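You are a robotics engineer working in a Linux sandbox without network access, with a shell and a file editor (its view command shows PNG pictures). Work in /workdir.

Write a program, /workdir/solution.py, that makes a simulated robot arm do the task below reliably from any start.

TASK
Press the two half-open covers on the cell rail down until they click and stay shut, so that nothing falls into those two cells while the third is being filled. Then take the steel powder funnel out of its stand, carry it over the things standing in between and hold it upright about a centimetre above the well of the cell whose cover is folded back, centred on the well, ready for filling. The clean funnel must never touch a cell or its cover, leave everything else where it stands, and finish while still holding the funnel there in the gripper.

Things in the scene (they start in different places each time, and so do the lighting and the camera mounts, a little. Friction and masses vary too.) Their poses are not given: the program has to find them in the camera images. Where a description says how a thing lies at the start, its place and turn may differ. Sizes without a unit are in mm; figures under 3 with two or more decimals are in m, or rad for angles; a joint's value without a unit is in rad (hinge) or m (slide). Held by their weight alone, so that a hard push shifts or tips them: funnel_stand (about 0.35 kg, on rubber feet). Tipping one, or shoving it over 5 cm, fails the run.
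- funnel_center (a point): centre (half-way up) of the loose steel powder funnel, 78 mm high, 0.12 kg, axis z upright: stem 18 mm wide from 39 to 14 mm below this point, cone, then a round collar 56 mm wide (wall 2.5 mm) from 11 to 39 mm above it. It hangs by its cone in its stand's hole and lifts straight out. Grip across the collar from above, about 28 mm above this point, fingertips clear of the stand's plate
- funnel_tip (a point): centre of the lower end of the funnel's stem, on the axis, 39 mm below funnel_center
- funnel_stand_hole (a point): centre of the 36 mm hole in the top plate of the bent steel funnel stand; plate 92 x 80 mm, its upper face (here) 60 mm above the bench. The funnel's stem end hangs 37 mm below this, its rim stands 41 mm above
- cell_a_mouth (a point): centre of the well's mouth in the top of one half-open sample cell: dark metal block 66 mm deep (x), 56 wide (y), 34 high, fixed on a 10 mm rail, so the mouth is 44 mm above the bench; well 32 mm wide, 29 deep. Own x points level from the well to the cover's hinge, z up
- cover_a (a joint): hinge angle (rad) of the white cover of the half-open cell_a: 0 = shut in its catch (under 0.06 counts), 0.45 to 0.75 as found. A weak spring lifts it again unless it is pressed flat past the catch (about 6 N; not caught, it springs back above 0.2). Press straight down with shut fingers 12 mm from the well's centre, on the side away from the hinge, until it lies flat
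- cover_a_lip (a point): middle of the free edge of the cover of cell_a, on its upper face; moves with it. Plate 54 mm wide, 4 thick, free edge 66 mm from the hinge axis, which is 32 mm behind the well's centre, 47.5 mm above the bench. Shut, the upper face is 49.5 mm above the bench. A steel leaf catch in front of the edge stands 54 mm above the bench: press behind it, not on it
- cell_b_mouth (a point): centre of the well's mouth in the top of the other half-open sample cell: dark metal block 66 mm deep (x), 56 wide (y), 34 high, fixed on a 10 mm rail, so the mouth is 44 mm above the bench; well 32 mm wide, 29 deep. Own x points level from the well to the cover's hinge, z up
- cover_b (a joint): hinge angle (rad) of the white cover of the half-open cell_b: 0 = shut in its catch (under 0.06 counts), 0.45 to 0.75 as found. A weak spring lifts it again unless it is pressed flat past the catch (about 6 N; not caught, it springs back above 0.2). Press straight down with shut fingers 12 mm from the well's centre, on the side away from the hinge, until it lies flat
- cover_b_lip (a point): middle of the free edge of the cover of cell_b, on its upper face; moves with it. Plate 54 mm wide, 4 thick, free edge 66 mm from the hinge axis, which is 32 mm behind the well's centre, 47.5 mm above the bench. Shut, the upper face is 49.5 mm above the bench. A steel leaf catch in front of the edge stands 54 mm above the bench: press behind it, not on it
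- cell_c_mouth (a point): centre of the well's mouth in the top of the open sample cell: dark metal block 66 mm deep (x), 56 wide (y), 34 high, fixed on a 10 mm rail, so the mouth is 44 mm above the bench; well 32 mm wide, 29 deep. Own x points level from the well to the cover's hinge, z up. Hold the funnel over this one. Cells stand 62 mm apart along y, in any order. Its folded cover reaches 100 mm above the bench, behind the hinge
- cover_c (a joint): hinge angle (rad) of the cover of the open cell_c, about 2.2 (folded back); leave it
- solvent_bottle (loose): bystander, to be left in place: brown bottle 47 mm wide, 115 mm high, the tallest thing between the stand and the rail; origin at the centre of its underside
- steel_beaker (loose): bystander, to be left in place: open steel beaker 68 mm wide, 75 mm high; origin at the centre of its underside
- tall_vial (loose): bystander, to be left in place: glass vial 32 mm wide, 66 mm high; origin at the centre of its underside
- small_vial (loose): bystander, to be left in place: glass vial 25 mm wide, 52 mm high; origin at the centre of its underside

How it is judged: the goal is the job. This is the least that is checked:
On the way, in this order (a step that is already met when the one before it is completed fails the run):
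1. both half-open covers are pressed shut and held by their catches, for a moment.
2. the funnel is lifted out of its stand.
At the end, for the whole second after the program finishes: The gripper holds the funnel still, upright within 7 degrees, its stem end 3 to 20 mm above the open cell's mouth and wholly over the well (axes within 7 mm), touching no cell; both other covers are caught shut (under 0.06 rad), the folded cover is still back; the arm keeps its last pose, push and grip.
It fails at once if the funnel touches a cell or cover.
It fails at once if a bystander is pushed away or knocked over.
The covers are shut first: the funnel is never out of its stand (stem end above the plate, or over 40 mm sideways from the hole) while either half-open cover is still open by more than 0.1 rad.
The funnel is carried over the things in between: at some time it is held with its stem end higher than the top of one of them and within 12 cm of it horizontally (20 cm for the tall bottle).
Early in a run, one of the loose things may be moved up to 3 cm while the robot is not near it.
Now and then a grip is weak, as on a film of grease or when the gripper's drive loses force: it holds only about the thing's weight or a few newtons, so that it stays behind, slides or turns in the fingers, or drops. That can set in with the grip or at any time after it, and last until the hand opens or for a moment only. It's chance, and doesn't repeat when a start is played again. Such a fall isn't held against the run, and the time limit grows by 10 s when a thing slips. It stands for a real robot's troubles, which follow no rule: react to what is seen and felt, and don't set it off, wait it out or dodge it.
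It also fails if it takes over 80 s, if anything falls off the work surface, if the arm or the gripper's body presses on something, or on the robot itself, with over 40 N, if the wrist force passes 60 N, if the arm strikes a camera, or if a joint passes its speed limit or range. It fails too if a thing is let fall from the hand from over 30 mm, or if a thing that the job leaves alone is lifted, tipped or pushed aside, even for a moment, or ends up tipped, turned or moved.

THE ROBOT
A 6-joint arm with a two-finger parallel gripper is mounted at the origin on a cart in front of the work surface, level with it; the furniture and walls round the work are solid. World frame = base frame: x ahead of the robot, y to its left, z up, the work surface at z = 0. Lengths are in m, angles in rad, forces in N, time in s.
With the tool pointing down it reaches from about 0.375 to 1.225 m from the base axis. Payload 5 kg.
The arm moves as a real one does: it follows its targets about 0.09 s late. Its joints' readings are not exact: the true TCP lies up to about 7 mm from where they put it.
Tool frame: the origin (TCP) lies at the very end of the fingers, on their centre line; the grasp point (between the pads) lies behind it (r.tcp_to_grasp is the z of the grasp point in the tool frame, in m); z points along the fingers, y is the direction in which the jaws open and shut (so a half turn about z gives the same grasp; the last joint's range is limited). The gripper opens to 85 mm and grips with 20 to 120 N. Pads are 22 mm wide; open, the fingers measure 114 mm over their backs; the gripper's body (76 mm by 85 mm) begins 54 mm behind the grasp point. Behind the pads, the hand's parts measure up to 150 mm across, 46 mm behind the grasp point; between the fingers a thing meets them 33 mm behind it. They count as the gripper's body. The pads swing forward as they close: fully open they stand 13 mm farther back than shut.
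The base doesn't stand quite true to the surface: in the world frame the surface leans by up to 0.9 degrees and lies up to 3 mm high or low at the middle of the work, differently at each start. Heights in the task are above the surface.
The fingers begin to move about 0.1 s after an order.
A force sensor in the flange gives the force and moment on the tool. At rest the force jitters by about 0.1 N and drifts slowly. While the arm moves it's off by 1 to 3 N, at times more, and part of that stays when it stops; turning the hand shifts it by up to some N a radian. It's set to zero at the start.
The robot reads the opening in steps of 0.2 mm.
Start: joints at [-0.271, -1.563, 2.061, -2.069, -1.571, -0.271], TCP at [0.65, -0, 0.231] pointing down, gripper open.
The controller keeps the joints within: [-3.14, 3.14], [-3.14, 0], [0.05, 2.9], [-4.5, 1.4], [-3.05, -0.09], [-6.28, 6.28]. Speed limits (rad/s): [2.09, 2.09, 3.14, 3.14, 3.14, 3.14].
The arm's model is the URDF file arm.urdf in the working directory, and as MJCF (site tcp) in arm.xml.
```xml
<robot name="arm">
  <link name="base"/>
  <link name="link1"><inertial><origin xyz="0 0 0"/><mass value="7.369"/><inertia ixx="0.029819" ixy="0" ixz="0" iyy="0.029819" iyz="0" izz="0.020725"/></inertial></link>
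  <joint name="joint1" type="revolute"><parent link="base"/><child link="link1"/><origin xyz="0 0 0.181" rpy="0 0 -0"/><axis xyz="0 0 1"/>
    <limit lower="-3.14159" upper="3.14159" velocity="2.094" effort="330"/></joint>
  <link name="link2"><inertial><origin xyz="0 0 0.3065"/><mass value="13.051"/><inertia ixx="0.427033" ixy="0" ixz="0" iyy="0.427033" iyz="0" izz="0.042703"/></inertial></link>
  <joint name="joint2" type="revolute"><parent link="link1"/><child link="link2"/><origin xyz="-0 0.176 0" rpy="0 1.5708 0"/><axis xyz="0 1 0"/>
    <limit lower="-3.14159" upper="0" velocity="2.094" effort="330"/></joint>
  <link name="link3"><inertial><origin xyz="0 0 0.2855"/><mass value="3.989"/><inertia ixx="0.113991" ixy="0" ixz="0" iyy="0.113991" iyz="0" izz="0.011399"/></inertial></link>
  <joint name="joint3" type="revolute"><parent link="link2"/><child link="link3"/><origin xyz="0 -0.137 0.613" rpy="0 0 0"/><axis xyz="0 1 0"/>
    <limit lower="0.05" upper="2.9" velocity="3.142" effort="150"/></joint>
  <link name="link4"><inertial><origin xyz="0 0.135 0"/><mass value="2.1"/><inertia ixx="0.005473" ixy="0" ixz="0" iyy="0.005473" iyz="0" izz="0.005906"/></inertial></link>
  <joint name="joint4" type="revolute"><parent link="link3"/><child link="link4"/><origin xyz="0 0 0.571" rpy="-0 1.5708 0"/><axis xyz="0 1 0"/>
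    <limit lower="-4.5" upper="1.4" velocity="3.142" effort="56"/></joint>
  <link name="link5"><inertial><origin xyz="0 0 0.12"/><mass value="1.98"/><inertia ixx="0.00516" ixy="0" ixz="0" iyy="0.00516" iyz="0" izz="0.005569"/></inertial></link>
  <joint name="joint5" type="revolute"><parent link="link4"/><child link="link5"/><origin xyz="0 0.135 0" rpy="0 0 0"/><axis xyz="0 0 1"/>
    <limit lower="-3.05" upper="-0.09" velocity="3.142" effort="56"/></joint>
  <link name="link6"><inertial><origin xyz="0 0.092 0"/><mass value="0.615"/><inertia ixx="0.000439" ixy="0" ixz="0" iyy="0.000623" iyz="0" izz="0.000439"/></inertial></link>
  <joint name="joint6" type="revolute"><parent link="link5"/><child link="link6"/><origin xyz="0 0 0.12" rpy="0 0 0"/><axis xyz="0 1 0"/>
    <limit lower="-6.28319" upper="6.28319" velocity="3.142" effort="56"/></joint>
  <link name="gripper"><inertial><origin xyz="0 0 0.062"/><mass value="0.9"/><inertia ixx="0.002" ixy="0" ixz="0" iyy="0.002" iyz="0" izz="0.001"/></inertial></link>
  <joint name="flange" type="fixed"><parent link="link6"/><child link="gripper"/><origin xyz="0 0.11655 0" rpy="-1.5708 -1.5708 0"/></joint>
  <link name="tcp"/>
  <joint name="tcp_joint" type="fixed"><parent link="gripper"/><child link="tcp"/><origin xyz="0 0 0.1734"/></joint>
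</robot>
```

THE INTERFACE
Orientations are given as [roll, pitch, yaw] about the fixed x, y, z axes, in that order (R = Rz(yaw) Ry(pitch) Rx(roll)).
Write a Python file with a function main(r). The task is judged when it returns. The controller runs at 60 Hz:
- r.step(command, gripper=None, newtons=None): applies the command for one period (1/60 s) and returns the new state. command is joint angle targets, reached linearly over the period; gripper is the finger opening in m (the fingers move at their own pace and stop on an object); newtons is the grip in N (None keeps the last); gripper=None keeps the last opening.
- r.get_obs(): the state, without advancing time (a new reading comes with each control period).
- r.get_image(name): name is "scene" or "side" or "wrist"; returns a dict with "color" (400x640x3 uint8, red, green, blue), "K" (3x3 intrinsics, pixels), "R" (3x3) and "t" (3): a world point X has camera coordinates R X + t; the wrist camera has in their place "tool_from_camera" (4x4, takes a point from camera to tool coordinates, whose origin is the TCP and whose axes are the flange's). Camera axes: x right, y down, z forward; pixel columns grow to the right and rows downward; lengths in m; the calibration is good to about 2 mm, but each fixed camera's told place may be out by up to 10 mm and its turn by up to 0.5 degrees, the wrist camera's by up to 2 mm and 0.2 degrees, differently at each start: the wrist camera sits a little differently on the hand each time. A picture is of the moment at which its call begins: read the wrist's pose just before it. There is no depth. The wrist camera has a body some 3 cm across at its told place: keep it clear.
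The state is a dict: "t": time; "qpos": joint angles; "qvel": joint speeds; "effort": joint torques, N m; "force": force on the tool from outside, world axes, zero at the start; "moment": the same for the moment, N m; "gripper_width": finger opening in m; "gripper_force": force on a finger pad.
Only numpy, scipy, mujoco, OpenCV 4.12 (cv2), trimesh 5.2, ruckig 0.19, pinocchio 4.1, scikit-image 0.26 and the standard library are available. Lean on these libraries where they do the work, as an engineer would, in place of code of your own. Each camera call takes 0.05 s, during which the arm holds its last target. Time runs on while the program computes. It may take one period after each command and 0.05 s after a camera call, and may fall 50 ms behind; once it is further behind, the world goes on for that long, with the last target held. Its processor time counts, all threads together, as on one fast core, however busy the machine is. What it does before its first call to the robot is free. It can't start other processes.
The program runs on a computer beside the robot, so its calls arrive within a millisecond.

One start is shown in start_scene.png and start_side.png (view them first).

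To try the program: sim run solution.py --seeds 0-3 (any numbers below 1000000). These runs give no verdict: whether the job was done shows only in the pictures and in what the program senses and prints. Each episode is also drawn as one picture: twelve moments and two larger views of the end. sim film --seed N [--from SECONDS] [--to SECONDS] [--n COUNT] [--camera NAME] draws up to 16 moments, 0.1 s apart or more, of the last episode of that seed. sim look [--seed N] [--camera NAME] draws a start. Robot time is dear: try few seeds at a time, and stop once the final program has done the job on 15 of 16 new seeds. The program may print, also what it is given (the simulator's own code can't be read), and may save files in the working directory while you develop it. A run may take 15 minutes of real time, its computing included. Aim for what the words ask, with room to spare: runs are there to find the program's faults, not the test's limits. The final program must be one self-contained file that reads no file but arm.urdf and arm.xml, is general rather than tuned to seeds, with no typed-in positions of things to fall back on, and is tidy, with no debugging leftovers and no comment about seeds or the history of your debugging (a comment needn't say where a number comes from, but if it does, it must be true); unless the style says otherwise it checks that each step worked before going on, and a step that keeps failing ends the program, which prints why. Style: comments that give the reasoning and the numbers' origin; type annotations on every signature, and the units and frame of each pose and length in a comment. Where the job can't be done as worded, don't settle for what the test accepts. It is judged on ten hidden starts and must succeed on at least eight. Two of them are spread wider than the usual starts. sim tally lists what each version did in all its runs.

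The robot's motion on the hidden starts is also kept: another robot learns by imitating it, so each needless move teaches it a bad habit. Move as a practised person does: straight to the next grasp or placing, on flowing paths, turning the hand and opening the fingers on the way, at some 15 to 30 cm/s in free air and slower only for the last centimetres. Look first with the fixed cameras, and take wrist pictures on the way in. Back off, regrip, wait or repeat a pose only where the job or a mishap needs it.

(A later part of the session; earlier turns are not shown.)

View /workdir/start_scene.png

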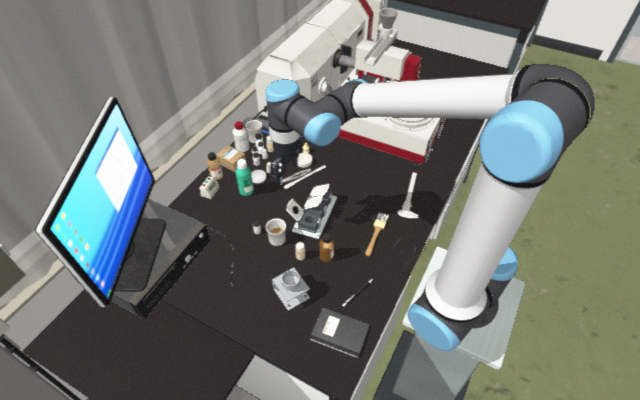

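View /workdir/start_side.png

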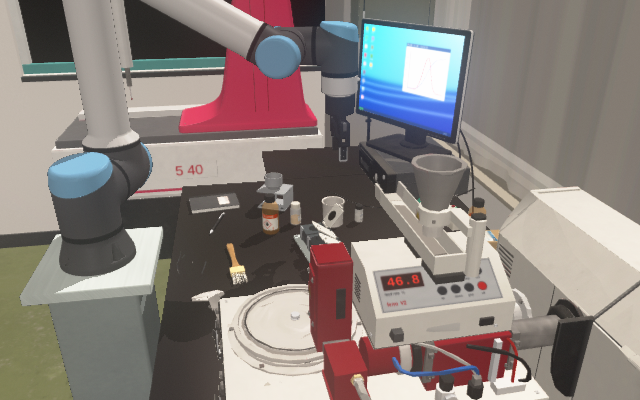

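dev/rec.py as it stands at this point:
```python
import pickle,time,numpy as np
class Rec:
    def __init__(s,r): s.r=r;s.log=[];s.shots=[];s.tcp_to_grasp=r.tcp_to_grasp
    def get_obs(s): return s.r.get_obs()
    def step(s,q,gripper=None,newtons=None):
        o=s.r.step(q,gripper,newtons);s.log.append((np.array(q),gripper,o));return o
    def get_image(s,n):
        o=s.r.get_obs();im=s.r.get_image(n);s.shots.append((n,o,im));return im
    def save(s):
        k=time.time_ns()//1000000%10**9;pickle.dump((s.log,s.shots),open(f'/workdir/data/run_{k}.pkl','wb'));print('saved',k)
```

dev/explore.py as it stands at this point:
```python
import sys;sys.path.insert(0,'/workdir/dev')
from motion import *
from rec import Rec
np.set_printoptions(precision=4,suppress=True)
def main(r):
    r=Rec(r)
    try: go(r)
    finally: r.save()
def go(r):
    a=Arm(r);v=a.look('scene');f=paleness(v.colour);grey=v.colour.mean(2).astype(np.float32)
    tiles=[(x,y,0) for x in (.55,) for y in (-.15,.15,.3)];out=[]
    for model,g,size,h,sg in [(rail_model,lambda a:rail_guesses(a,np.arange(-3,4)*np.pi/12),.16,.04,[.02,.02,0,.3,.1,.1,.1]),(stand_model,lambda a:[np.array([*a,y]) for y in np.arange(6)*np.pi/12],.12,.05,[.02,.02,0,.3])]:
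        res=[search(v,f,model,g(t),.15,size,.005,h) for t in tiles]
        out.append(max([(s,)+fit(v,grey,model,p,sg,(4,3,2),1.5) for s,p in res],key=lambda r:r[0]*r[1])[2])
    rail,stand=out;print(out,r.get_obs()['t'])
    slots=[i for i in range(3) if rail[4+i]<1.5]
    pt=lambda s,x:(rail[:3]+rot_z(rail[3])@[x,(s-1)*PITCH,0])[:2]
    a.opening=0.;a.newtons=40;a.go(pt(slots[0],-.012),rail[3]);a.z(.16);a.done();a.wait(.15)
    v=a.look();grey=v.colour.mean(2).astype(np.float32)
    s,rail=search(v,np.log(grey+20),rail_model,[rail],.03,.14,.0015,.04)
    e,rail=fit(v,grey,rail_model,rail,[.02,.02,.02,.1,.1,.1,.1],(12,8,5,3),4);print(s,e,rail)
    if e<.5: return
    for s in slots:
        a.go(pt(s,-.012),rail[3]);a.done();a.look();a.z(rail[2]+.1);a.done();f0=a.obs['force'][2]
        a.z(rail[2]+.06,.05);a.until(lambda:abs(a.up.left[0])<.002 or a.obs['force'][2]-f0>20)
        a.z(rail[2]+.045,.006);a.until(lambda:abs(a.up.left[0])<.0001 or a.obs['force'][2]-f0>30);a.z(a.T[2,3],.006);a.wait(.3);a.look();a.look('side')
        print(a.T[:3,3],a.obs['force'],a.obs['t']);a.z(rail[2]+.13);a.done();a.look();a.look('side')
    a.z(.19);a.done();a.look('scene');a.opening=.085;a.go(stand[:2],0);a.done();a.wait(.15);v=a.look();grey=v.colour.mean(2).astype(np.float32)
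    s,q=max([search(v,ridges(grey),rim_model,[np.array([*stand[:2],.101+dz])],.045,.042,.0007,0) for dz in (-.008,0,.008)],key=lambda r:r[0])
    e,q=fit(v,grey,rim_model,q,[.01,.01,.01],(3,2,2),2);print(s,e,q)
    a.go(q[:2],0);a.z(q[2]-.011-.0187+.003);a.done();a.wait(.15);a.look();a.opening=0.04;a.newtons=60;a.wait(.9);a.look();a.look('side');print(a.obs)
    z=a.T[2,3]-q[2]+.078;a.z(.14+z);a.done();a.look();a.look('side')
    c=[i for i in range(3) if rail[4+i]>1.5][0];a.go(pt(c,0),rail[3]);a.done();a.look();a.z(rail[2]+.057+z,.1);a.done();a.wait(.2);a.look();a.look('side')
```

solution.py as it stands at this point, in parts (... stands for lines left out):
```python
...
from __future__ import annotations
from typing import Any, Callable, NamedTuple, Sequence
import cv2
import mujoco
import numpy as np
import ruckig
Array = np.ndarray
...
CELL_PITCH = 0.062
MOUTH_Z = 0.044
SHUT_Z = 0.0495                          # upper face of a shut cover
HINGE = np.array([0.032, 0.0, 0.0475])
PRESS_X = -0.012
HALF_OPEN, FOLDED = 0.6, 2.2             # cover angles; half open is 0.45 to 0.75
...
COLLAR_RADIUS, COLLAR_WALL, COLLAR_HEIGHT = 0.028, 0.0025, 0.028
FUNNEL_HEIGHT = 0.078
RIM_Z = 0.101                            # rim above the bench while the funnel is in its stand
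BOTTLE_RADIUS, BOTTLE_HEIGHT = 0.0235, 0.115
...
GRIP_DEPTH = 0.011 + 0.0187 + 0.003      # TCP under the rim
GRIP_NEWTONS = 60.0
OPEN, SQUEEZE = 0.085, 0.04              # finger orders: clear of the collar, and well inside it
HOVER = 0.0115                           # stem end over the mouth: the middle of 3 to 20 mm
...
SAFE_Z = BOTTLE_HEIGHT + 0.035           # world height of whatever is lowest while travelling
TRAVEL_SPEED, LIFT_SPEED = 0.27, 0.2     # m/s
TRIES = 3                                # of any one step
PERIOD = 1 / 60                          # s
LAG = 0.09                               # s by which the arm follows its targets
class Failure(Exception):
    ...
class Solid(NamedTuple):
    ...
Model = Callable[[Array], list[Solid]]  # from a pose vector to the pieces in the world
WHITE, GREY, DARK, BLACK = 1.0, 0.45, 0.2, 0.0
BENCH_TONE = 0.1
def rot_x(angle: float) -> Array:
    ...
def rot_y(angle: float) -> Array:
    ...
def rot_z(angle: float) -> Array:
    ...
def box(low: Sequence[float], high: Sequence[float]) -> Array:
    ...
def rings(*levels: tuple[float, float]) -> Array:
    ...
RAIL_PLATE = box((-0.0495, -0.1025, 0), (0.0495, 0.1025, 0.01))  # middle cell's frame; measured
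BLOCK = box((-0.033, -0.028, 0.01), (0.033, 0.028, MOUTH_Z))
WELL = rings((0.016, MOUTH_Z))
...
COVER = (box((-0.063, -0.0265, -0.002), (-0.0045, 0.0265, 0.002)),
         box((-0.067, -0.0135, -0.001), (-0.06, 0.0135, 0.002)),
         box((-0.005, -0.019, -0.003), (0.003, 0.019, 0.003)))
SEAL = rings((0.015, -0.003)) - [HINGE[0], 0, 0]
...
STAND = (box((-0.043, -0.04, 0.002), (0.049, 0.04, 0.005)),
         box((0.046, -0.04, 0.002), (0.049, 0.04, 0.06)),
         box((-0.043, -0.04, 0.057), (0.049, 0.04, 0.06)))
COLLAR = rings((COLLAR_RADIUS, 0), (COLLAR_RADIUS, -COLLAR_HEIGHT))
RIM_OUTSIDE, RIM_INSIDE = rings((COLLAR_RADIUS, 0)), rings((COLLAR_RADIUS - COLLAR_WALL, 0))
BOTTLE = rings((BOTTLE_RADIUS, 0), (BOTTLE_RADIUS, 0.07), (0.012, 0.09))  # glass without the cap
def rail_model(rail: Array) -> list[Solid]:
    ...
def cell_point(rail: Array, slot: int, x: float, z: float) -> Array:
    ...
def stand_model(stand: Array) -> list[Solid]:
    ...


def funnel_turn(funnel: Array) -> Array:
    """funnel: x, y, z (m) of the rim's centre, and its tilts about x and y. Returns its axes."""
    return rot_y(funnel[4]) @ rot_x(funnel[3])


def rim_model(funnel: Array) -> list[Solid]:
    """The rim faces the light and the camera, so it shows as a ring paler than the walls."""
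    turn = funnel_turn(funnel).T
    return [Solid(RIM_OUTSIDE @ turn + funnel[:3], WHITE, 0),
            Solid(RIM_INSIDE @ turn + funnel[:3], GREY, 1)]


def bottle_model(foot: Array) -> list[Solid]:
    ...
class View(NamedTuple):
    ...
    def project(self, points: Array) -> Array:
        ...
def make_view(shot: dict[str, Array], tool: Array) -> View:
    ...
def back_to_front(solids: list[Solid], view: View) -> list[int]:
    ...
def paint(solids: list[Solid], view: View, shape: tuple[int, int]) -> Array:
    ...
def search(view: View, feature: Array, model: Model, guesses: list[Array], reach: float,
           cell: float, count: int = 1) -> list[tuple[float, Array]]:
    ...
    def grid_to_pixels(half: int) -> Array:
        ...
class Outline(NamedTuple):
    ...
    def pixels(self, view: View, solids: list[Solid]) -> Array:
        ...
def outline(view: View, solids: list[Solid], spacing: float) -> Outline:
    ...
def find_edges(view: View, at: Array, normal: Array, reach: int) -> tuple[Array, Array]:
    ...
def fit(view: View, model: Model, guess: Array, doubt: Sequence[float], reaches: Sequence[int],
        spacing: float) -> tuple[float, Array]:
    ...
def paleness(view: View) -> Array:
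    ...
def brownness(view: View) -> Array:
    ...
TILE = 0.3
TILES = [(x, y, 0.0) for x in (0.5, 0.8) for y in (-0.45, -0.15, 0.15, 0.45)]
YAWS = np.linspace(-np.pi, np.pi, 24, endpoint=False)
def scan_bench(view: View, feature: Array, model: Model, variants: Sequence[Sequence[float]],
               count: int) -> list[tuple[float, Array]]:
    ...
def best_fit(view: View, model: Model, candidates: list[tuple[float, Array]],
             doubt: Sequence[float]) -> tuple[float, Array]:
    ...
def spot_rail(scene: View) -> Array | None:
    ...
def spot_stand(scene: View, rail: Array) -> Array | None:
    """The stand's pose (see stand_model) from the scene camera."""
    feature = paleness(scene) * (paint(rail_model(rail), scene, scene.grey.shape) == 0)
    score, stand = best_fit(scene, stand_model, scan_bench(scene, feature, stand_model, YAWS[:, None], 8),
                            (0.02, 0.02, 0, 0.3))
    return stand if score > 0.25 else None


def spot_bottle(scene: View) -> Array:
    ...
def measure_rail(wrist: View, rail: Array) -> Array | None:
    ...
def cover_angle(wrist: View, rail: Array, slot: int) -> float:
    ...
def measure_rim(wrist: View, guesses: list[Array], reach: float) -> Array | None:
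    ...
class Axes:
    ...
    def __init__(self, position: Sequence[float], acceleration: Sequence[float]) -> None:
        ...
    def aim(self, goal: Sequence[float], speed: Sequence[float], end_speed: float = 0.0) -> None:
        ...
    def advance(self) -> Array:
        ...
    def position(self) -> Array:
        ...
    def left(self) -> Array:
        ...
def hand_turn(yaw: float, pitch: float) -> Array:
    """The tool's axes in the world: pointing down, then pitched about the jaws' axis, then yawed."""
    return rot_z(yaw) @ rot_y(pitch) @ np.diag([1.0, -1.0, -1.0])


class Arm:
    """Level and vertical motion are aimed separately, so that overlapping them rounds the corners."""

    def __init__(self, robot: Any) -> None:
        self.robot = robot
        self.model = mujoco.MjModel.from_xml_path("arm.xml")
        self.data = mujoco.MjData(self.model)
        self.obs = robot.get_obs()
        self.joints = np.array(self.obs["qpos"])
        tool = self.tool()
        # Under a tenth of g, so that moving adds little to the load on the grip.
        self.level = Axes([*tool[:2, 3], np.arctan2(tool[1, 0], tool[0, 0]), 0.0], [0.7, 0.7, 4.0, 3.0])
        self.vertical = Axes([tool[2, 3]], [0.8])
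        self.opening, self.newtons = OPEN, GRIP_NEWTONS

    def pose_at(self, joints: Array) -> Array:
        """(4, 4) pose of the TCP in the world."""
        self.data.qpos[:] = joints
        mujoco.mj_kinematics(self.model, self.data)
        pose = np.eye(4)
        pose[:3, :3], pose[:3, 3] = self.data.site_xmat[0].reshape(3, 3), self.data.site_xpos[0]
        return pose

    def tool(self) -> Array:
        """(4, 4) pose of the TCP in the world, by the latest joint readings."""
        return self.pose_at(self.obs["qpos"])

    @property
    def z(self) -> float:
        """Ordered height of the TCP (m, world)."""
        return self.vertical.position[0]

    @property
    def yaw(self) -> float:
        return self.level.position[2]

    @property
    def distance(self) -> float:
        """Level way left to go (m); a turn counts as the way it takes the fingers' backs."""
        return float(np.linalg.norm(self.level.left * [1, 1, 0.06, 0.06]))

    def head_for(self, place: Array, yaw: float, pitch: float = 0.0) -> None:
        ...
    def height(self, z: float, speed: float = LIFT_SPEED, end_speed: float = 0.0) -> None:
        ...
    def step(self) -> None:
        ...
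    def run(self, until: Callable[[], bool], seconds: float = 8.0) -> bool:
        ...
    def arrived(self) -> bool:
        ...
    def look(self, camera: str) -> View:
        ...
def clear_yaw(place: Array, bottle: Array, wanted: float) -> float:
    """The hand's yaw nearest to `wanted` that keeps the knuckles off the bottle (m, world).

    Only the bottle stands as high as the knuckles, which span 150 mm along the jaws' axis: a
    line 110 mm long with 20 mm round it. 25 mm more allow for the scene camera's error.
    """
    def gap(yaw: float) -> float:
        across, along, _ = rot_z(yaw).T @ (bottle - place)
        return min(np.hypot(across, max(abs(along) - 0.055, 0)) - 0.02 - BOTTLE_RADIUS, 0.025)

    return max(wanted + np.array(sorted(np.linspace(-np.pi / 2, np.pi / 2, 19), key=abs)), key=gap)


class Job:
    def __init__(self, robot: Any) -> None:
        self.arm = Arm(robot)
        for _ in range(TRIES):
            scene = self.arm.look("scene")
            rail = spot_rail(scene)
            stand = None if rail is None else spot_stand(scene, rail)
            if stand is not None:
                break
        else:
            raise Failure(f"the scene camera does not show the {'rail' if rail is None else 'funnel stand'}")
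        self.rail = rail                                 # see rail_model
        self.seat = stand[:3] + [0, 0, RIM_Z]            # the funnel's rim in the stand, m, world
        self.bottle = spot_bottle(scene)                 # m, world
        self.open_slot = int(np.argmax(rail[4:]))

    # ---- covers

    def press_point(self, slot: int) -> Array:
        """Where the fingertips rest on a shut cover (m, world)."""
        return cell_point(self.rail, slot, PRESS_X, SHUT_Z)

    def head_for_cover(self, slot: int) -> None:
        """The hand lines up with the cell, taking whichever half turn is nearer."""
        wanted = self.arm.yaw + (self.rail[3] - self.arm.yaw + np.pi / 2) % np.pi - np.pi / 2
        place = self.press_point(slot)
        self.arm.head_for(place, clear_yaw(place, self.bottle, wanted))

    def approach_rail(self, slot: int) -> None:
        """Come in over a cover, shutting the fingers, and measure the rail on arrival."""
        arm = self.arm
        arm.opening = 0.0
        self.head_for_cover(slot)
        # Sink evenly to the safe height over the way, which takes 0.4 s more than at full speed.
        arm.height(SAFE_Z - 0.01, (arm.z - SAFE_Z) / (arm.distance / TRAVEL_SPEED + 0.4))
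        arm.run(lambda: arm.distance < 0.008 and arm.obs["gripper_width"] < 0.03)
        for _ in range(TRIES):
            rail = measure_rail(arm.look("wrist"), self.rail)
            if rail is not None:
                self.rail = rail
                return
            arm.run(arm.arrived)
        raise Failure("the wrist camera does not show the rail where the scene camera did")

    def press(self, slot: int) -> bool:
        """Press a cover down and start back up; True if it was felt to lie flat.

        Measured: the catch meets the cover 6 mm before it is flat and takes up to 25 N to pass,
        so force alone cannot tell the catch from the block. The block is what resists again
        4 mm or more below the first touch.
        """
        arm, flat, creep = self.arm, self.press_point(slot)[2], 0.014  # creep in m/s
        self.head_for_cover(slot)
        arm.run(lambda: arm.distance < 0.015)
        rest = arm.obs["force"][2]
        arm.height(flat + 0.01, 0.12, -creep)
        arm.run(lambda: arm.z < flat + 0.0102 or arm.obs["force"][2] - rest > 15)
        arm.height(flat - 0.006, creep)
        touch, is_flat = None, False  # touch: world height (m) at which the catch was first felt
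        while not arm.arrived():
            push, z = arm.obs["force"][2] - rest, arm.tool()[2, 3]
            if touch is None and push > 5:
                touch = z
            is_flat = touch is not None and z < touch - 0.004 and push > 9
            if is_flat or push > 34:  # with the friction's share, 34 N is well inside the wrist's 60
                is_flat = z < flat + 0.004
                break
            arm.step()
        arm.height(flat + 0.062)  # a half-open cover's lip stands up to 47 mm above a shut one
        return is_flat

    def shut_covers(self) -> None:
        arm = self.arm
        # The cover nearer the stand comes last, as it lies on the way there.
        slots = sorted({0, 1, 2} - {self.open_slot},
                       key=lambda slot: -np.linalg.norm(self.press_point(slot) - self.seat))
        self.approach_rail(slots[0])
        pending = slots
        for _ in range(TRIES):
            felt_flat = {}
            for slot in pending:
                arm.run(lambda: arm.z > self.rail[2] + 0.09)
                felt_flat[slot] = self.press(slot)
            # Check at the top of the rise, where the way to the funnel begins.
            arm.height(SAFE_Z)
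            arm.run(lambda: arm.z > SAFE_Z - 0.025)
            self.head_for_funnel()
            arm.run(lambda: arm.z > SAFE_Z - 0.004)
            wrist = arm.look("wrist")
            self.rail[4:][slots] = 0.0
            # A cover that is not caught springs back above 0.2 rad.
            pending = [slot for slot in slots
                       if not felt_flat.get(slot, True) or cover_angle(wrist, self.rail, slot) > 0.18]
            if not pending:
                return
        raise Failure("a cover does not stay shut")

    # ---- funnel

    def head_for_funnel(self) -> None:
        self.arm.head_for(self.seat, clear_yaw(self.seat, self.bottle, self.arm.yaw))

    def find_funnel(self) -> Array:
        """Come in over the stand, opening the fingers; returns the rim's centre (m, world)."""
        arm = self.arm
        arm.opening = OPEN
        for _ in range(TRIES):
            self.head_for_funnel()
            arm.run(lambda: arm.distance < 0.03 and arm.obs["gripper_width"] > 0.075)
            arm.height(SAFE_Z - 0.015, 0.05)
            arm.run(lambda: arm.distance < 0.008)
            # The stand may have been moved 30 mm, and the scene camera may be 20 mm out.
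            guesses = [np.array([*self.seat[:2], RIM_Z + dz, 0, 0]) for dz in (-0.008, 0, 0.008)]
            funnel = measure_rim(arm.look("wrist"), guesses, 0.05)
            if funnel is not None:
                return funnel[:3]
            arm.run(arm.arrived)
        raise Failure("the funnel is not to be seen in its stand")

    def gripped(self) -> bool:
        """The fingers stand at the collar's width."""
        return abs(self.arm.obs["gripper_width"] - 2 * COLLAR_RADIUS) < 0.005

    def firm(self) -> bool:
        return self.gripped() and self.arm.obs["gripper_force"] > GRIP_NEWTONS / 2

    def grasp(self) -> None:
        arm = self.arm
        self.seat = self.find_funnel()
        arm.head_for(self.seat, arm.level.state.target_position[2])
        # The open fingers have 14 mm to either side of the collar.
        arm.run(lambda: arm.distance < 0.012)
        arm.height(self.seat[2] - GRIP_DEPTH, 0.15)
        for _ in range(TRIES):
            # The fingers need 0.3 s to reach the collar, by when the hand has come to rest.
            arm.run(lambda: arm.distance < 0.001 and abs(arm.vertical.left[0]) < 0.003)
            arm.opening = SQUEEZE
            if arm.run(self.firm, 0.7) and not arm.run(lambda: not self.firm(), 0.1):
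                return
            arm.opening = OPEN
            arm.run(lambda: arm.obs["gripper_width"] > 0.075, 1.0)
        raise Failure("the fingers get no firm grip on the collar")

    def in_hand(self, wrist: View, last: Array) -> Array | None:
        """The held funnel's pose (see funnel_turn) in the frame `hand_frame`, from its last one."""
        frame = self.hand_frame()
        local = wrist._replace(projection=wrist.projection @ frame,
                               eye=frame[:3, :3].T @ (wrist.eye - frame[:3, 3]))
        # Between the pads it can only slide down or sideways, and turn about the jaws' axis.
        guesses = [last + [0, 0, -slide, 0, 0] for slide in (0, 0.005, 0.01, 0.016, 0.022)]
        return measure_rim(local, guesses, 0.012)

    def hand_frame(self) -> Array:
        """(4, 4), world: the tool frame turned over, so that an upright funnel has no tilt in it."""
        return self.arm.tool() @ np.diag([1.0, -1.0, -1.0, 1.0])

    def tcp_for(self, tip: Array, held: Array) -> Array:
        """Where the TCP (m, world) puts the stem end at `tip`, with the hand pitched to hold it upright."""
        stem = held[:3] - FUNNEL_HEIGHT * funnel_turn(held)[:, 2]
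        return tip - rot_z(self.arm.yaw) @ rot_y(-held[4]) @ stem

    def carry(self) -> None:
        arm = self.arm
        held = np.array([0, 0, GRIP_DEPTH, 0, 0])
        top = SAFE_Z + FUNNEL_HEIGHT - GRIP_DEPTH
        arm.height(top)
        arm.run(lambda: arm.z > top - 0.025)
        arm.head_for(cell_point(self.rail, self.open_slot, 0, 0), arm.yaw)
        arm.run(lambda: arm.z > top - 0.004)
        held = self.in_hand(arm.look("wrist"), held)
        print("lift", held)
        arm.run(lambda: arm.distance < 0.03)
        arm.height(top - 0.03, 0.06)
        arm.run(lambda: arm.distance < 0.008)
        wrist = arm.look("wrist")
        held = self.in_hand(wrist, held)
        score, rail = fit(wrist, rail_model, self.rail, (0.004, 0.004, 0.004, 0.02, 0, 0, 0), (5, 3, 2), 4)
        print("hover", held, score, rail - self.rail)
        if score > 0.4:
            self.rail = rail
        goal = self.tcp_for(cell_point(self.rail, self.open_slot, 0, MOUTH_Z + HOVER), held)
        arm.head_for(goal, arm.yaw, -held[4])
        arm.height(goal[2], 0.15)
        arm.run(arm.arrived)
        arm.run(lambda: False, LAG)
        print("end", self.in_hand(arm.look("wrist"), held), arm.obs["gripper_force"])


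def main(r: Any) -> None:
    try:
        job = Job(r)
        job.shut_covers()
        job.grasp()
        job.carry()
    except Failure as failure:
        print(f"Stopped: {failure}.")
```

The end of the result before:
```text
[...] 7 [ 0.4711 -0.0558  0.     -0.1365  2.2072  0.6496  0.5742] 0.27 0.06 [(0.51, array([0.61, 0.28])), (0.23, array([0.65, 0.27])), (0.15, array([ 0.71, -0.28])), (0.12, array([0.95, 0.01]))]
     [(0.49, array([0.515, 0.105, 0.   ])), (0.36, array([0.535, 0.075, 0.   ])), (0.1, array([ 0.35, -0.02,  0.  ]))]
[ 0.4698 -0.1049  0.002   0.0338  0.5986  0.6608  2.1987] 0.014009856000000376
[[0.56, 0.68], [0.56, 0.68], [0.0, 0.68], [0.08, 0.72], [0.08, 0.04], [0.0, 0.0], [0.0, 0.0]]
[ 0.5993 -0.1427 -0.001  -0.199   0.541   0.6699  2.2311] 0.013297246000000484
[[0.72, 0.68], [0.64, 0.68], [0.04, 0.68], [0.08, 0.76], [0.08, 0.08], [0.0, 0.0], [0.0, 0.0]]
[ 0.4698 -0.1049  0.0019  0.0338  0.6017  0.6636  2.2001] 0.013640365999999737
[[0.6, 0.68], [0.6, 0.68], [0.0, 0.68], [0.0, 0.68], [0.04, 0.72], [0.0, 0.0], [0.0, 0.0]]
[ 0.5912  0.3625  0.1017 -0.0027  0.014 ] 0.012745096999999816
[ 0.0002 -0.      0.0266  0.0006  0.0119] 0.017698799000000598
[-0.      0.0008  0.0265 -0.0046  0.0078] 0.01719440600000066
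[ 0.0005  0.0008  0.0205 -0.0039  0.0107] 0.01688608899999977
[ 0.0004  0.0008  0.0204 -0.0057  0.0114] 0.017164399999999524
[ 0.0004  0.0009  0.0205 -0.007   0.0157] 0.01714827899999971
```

```bash
cd /workdir; python - <<'E'
s=open('solution.py').read()
s=s.replace("return stand if score > 0.25 else None","return stand if score > 0.35 else None")
s=s[:s.index("    # ---- funnel\n")]+'''    # ---- funnel

    def head_for_funnel(self) -> None:
        self.arm.head_for(self.seat, clear_yaw(self.seat, self.bottle, self.arm.yaw))

    def approach_stand(self) -> None:
        """Come in over the stand, opening the fingers."""
        arm = self.arm
        arm.opening = OPEN
        self.head_for_funnel()
        arm.run(lambda: arm.distance < 0.03 and arm.obs["gripper_width"] > 0.075)
        arm.height(SAFE_Z - 0.015, 0.05)
        arm.run(lambda: arm.distance < 0.008)

    def find_in_stand(self) -> Array | None:
        """The funnel's pose (see funnel_turn; world) if it hangs in the stand."""
        # The stand may have been moved 30 mm, and the scene camera may be 20 mm out.
        guesses = [np.array([*self.seat[:2], self.seat[2] + dz, 0, 0]) for dz in (-0.008, 0, 0.008)]
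        return measure_rim(self.arm.look("wrist"), guesses, 0.05)

    def gripped(self) -> bool:
        """The fingers stand at the collar's width."""
        return abs(self.arm.obs["gripper_width"] - 2 * COLLAR_RADIUS) < 0.005

    def firm(self) -> bool:
        return self.gripped() and self.arm.obs["gripper_force"] > GRIP_NEWTONS / 2

    def let_go(self) -> None:
        self.arm.opening = OPEN
        self.arm.run(lambda: self.arm.obs["gripper_width"] > 0.075, 1.0)

    def grasp(self, funnel: Array) -> bool:
        """Take the funnel (see funnel_turn; world) by its collar; True if the grip feels firm."""
        arm = self.arm
        arm.head_for(funnel, arm.goal_yaw)
        arm.run(lambda: arm.distance < 0.012)  # the open fingers have 14 mm to either side
        arm.height(funnel[2] - GRIP_DEPTH, 0.15)
        # The fingers need 0.3 s to reach the collar, by when the hand has come to rest.
        arm.run(lambda: arm.distance < 0.001 and abs(arm.vertical.left[0]) < 0.003)
        arm.opening = SQUEEZE
        return arm.run(self.firm, 0.7) and not arm.run(lambda: not self.firm(), 0.05)

    def see_held(self, wrist: View) -> float:
        """Update `held` from a picture; returns how far the stem end has moved in the hand (m)."""
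        hand = self.arm.tool() @ np.diag([1.0, -1.0, -1.0, 1.0])
        local = wrist._replace(projection=wrist.projection @ hand,
                               eye=hand[:3, :3].T @ (wrist.eye - hand[:3, 3]))
        guesses = [self.held - [0, 0, slide, 0, 0] for slide in (0, 0.005, 0.01, 0.016, 0.022)]
        seen = measure_rim(local, guesses, 0.012)
        print("held", round(self.arm.obs["t"], 2), seen, self.arm.obs["gripper_force"])
        if seen is None:
            return np.inf
        moved = float(np.linalg.norm(stem_end(seen) - stem_end(self.held)))
        self.held = seen
        return moved

    def head_over(self, tip: Array) -> float:
        """Aim the upright stem over a point (m, world); returns the TCP height that puts it there."""
        yaw, pitch = self.arm.goal_yaw, -self.held[4]
        place = tip - rot_z(yaw) @ rot_y(pitch) @ stem_end(self.held)
        self.arm.head_for(place, yaw, pitch)
        return place[2]

    def carry_height(self) -> float:
        """World height of the TCP (m) with the stem end at the safe height."""
        return SAFE_Z - stem_end(self.held)[2]

    def lift(self) -> bool:
        """Lift straight out and start for the well; True if the funnel came along without slipping."""
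        arm = self.arm
        self.held = np.array([0, 0, GRIP_DEPTH, 0, 0])
        top = self.carry_height()
        arm.height(top)
        arm.run(lambda: arm.z > top - 0.02 or not self.firm())
        if not self.firm():
            return False
        self.head_over(self.over_well())
        arm.run(lambda: arm.z > top - 0.004)
        self.see_held(arm.look("wrist"))
        return self.firm() and self.held[2] > GRIP_DEPTH - 0.004

    def over_well(self) -> Array:
        """Where the stem end is to be (m, world)."""
        return cell_point(self.rail, self.open_slot, 0, MOUTH_Z + HOVER)

    def present(self) -> bool:
        """Carry the funnel to the well and lower it; True once it is seen to rest there."""
        arm = self.arm
        arm.run(lambda: arm.distance < 0.025 or not self.gripped())
        if not self.gripped():
            return False
        arm.height(self.carry_height() - 0.02, 0.05)
        arm.run(lambda: arm.distance < 0.006)
        # With funnel and rail measured in one picture, the camera's mounting error drops out.
        wrist = arm.look("wrist")
        score, rail = fit(wrist, rail_model, self.rail, (0.004, 0.004, 0.004, 0.02, 0, 0, 0), (5, 3, 2), 4)
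        print("rail", score, rail - self.rail)
        if score > 0.4:
            self.rail = rail
        moved = self.see_held(wrist)
        for _ in range(TRIES):
            # After a slip it is still fit to use if the pads cover half of the collar.
            if moved == np.inf or not self.gripped() or self.held[2] < GRIP_DEPTH - COLLAR_HEIGHT / 2:
                return False
            arm.height(self.head_over(self.over_well()), 0.15)
            arm.run(lambda: arm.arrived() or not self.gripped())
            arm.run(lambda: not self.gripped(), LAG)
            moved = self.see_held(arm.look("wrist"))
            if moved < 0.0015 and self.gripped():
                return True
        return False

    def put_back(self) -> None:
        """Hang a badly held funnel in the stand again."""
        arm = self.arm
        seated = self.seat - [0, 0, FUNNEL_HEIGHT]
        if np.linalg.norm(arm.level.position[:2] - seated[:2]) > 0.03:
            arm.height(self.carry_height())
            arm.run(lambda: arm.z > self.carry_height() - 0.02 or not self.gripped())
        low = self.head_over(seated)
        arm.run(lambda: arm.distance < 0.005 or not self.gripped())
        rest = arm.obs["force"][2]
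        arm.height(low, 0.12)
        arm.run(lambda: arm.arrived() or not self.gripped() or arm.obs["force"][2] - rest > 8)
        arm.height(max(arm.z, arm.tool()[2, 3]))

    def bring_funnel(self) -> None:
        self.approach_stand()
        for attempt in range(2 * TRIES):
            funnel = self.find_in_stand()
            print("funnel", self.arm.obs["t"], funnel)
            if funnel is None:
                raise Failure("the funnel is not to be seen in its stand")
            self.seat = funnel[:3]
            if self.grasp(funnel):
                if self.lift() and self.present():
                    return
                if self.gripped():
                    self.put_back()
            self.let_go()
            print("retry", self.arm.obs["t"])
        raise Failure("the funnel keeps slipping")


def main(r: Any) -> None:
    try:
        job = Job(r)
        job.shut_covers()
        job.bring_funnel()
    except Failure as failure:
        print(f"Stopped: {failure}.")
'''
s=s.replace('''def rim_model(''','''def stem_end(funnel: Array) -> Array:
    """Centre of the stem's lower end (m, in the frame of the pose)."""
    return funnel[:3] - FUNNEL_HEIGHT * funnel_turn(funnel)[:, 2]


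def rim_model(''')
s=s.replace('''    @property
    def distance(''','''    @property
    def goal_yaw(self) -> float:
        return self.level.state.target_position[2]

    @property
    def distance(''')
open('solution.py','w').write(s)
E
cat > dev/wrap.py <<'E'
import sys;sys.path[:0]=['/workdir/dev','/workdir']
import numpy as np, solution as S
from rec import Rec
np.set_printoptions(precision=4,suppress=True,linewidth=200)
op,oc=S.Job.press,S.cover_angle
def press(s,slot):
    n=len(s.arm.robot.log);f=op(s,slot);print('press',slot,f,round(s.arm.obs['t'],2),'dz',round(1000*(s.arm.tool()[2,3]-s.press_point(slot)[2]),1),'peak',round(max(l[2]['force'][2] for l in s.arm.robot.log[n:]),1),'yaw',round(s.arm.yaw-s.rail[3],2));return f
def ca(*a):
    x=oc(*a);print('angle',x);return x
S.Job.press=press;S.cover_angle=ca
def main(r):
    r=Rec(r)
    try: S.main(r)
    finally:
        w=[l[2]['t'] for l in r.log if l[1]==S.SQUEEZE and l[2]['gripper_force']<30 and l[2]['gripper_width']<.058]
        if len(w)>6: print('WEAK',np.round(w[::6],2))
        r.save()
E
sim run dev/wrap.py --seeds 0-7
```

```text
seed 0: stopped at 9.02 s: the force at the wrist passed 60 N (9.02 s, 0.27 s of it while the program computed)
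  peaks (forces smoothed over 0.04 s; joint_speed as a share of its limit): {'wrist_N': 60.5, 'joint_speed': 0.26}
  printed:
    press 0 True 3.67 dz -0.8 peak 17.6 yaw 0.0
    press 2 True 6.23 dz 0.2 peak 16.9 yaw 0.0
    angle 0.0
    angle 0.64
    press 2 True 8.92 dz -1.2 peak 38.4 yaw 0.0
    saved 214335446
seed 1: ran (14.23 s, 0.27 s of it while the program computed)
  peaks (forces smoothed over 0.04 s; joint_speed as a share of its limit): {'wrist_N': 35.38, 'joint_speed': 0.28}
  printed:
    press 0 True 3.28 dz 0.5 peak 18.5 yaw -0.0
    press 1 True 5.58 dz 0.4 peak 18.5 yaw 0.0
    angle 0.0
    angle 0.0
    funnel 8.3167 [0.5911 0.3625 0.1016 0.0015 0.0093]
    held 10.2 [0.0004 0.0007 0.0325 0.0047 0.0096] 63.450241054961225
    rail 0.6982248520710059 [ 0.0008 -0.0001  0.      0.0025  0.      0.      0.    ]
    held 11.98 [0.0004 0.0007 0.0325 0.0037 0.0091] 63.488706932694186
    held 12.88 [0.0003 0.0008 0.0324 0.0018 0.0146] 63.511304303538054
    saved 214344691
seed 2: stopped at 8.37 s: the force at the wrist passed 60 N (8.37 s, 0.19 s of it while the program computed)
  peaks (forces smoothed over 0.04 s; joint_speed as a share of its limit): {'wrist_N': 60.02, 'joint_speed': 0.22}
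  printed:
    press 0 True 3.21 dz -0.1 peak 15.4 yaw 0.0
    press 1 True 5.51 dz 0.4 peak 15.3 yaw 0.0
    angle 0.0
    angle 0.2
    press 1 True 8.22 dz -0.9 peak 36.8 yaw 0.0
    saved 214333268
seed 3: ran (13.89 s, 0.28 s of it while the program computed)
  peaks (forces smoothed over 0.04 s; joint_speed as a share of its limit): {'wrist_N': 36.65, 'joint_speed': 0.27}
  printed:
    press 0 True 3.51 dz -0.9 peak 15.1 yaw 0.0
    press 2 True 6.14 dz -0.7 peak 16.8 yaw 0.0
    angle 0.0
    angle 0.0
    funnel 8.1583 [ 0.5098  0.1966  0.0997  0.0006 -0.0187]
    held 10.07 [ 0.0003 -0.0007  0.0318  0.0072 -0.0211] 65.68489154479427
    rail 0.7193675889328063 [ 0.0005 -0.0001 -0.0004 -0.001   0.      0.      0.    ]
    held 11.62 [ 0.0003 -0.0007  0.0317  0.0017 -0.026 ] 65.62503758199118
    held 12.54 [ 0.0001 -0.0007  0.0316  0.0024 -0.0263] 65.76040041405099
    saved 214345108
seed 4: ran (14.09 s, 0.33 s of it while the program computed)
  peaks (forces smoothed over 0.04 s; joint_speed as a share of its limit): {'wrist_N': 33.57, 'joint_speed': 0.26}
  printed:
    press 0 True 3.27 dz 2.6 peak 19.6 yaw -0.0
    press 1 True 5.42 dz 2.3 peak 17.2 yaw -0.0
    angle 0.0
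    angle 0.0
    funnel 8.1417 [ 0.5388  0.3345  0.1025 -0.0039  0.0077]
    held 10.03 [ 0.0004 -0.0006  0.0325 -0.0019  0.0036] 63.38757834630087
    rail 0.764367816091954 [ 0.001  -0.0001  0.0002  0.0042  0.      0.      0.    ]
    held 11.86 [ 0.0004 -0.0006  0.0325 -0.0047  0.0057] 63.42822396894917
    held 12.74 [ 0.0004 -0.0006  0.0325 -0.0033  0.0058] 63.45223784213886
    saved 214366830
seed 5: ran (12.7 s, 0.5 s of it while the program computed)
  peaks (forces smoothed over 0.04 s; joint_speed as a share of its limit): {'wrist_N': 38.02, 'joint_speed': 0.29}
  printed:
    press 0 True 3.35 dz 1.5 peak 19.5 yaw 0.0
    press 2 True 5.72 dz 3.0 peak 18.3 yaw 0.0
    angle 0.04
    angle 0.0
    funnel 7.45 [ 0.6554  0.2052  0.1036  0.0135 -0.0184]
    held 9.32 [ 0.0001 -0.001   0.0321 -0.0057 -0.0023] 63.22960383578902
    rail 0.658252427184466 [ 0.0001 -0.0006  0.0003 -0.0027  0.      0.      0.    ]
    held 10.43 [ 0.0001 -0.001   0.0322 -0.0061 -0.0018] 63.23307548605953
    held 11.35 [ 0.0001 -0.001   0.0322 -0.0059 -0.0019] 63.249180604470894
    saved 214365676
seed 6: ran (12.32 s, 0.28 s of it while the program computed)
  peaks (forces smoothed over 0.04 s; joint_speed as a share of its limit): {'wrist_N': 32.77, 'joint_speed': 0.26}
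  printed:
    press 0 True 2.99 dz -0.9 peak 19.9 yaw 0.0
    press 2 True 5.61 dz -0.5 peak 15.3 yaw 0.0
    angle 0.0
    angle 0.0
    funnel 7.075 [0.5043 0.1387 0.1062 0.0063 0.0054]
    held 9.06 [ 0.0003 -0.0011  0.0323 -0.0066  0.0118] 63.34474396731821
    rail 0.7771535580524345 [0.0005 0.0001 0.0001 0.0006 0.     0.     0.    ]
    held 10.11 [ 0.0002 -0.0011  0.0321 -0.0057  0.0152] 63.3378856741183
    held 10.97 [ 0.0002 -0.0011  0.0321 -0.005   0.0163] 63.35844572298811
    saved 214377560
seed 7: ran (13.56 s, 0.28 s of it while the program computed)
  peaks (forces smoothed over 0.04 s; joint_speed as a share of its limit): {'wrist_N': 39.03, 'joint_speed': 0.26}
  printed:
    press 1 True 3.27 dz -1.2 peak 19.2 yaw -0.0
    press 2 True 5.66 dz -0.3 peak 15.6 yaw 0.35
    angle 0.0
    angle 0.0
    funnel 7.6917 [ 0.6162  0.2812  0.1078  0.0053 -0.0138]
    held 9.51 [ 0.0004 -0.0001  0.0327  0.012  -0.013 ] 63.31197320687352
    rail 0.7771836007130125 [-0.0003 -0.0004 -0.0003 -0.0024  0.      0.      0.    ]
    held 11.31 [ 0.0004 -0.0001  0.0328  0.0085 -0.0173] 63.30516677189735
    held 12.21 [ 0.0003 -0.0001  0.0327  0.0109 -0.0164] 63.32329699565889
    saved 214377750
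seed 0 drawn, picture: /workdir/pics/film_19_0.png
seed 1 drawn, picture: /workdir/pics/film_19_1.png
seed 2 drawn, picture: /workdir/pics/film_19_2.png
seed 3 drawn, picture: /workdir/pics/film_19_3.png
seed 4 drawn, picture: /workdir/pics/film_19_4.png
seed 5 drawn, picture: /workdir/pics/film_19_5.png
seed 6 drawn, picture: /workdir/pics/film_19_6.png
seed 7 drawn, picture: /workdir/pics/film_19_7.png
8 run
```

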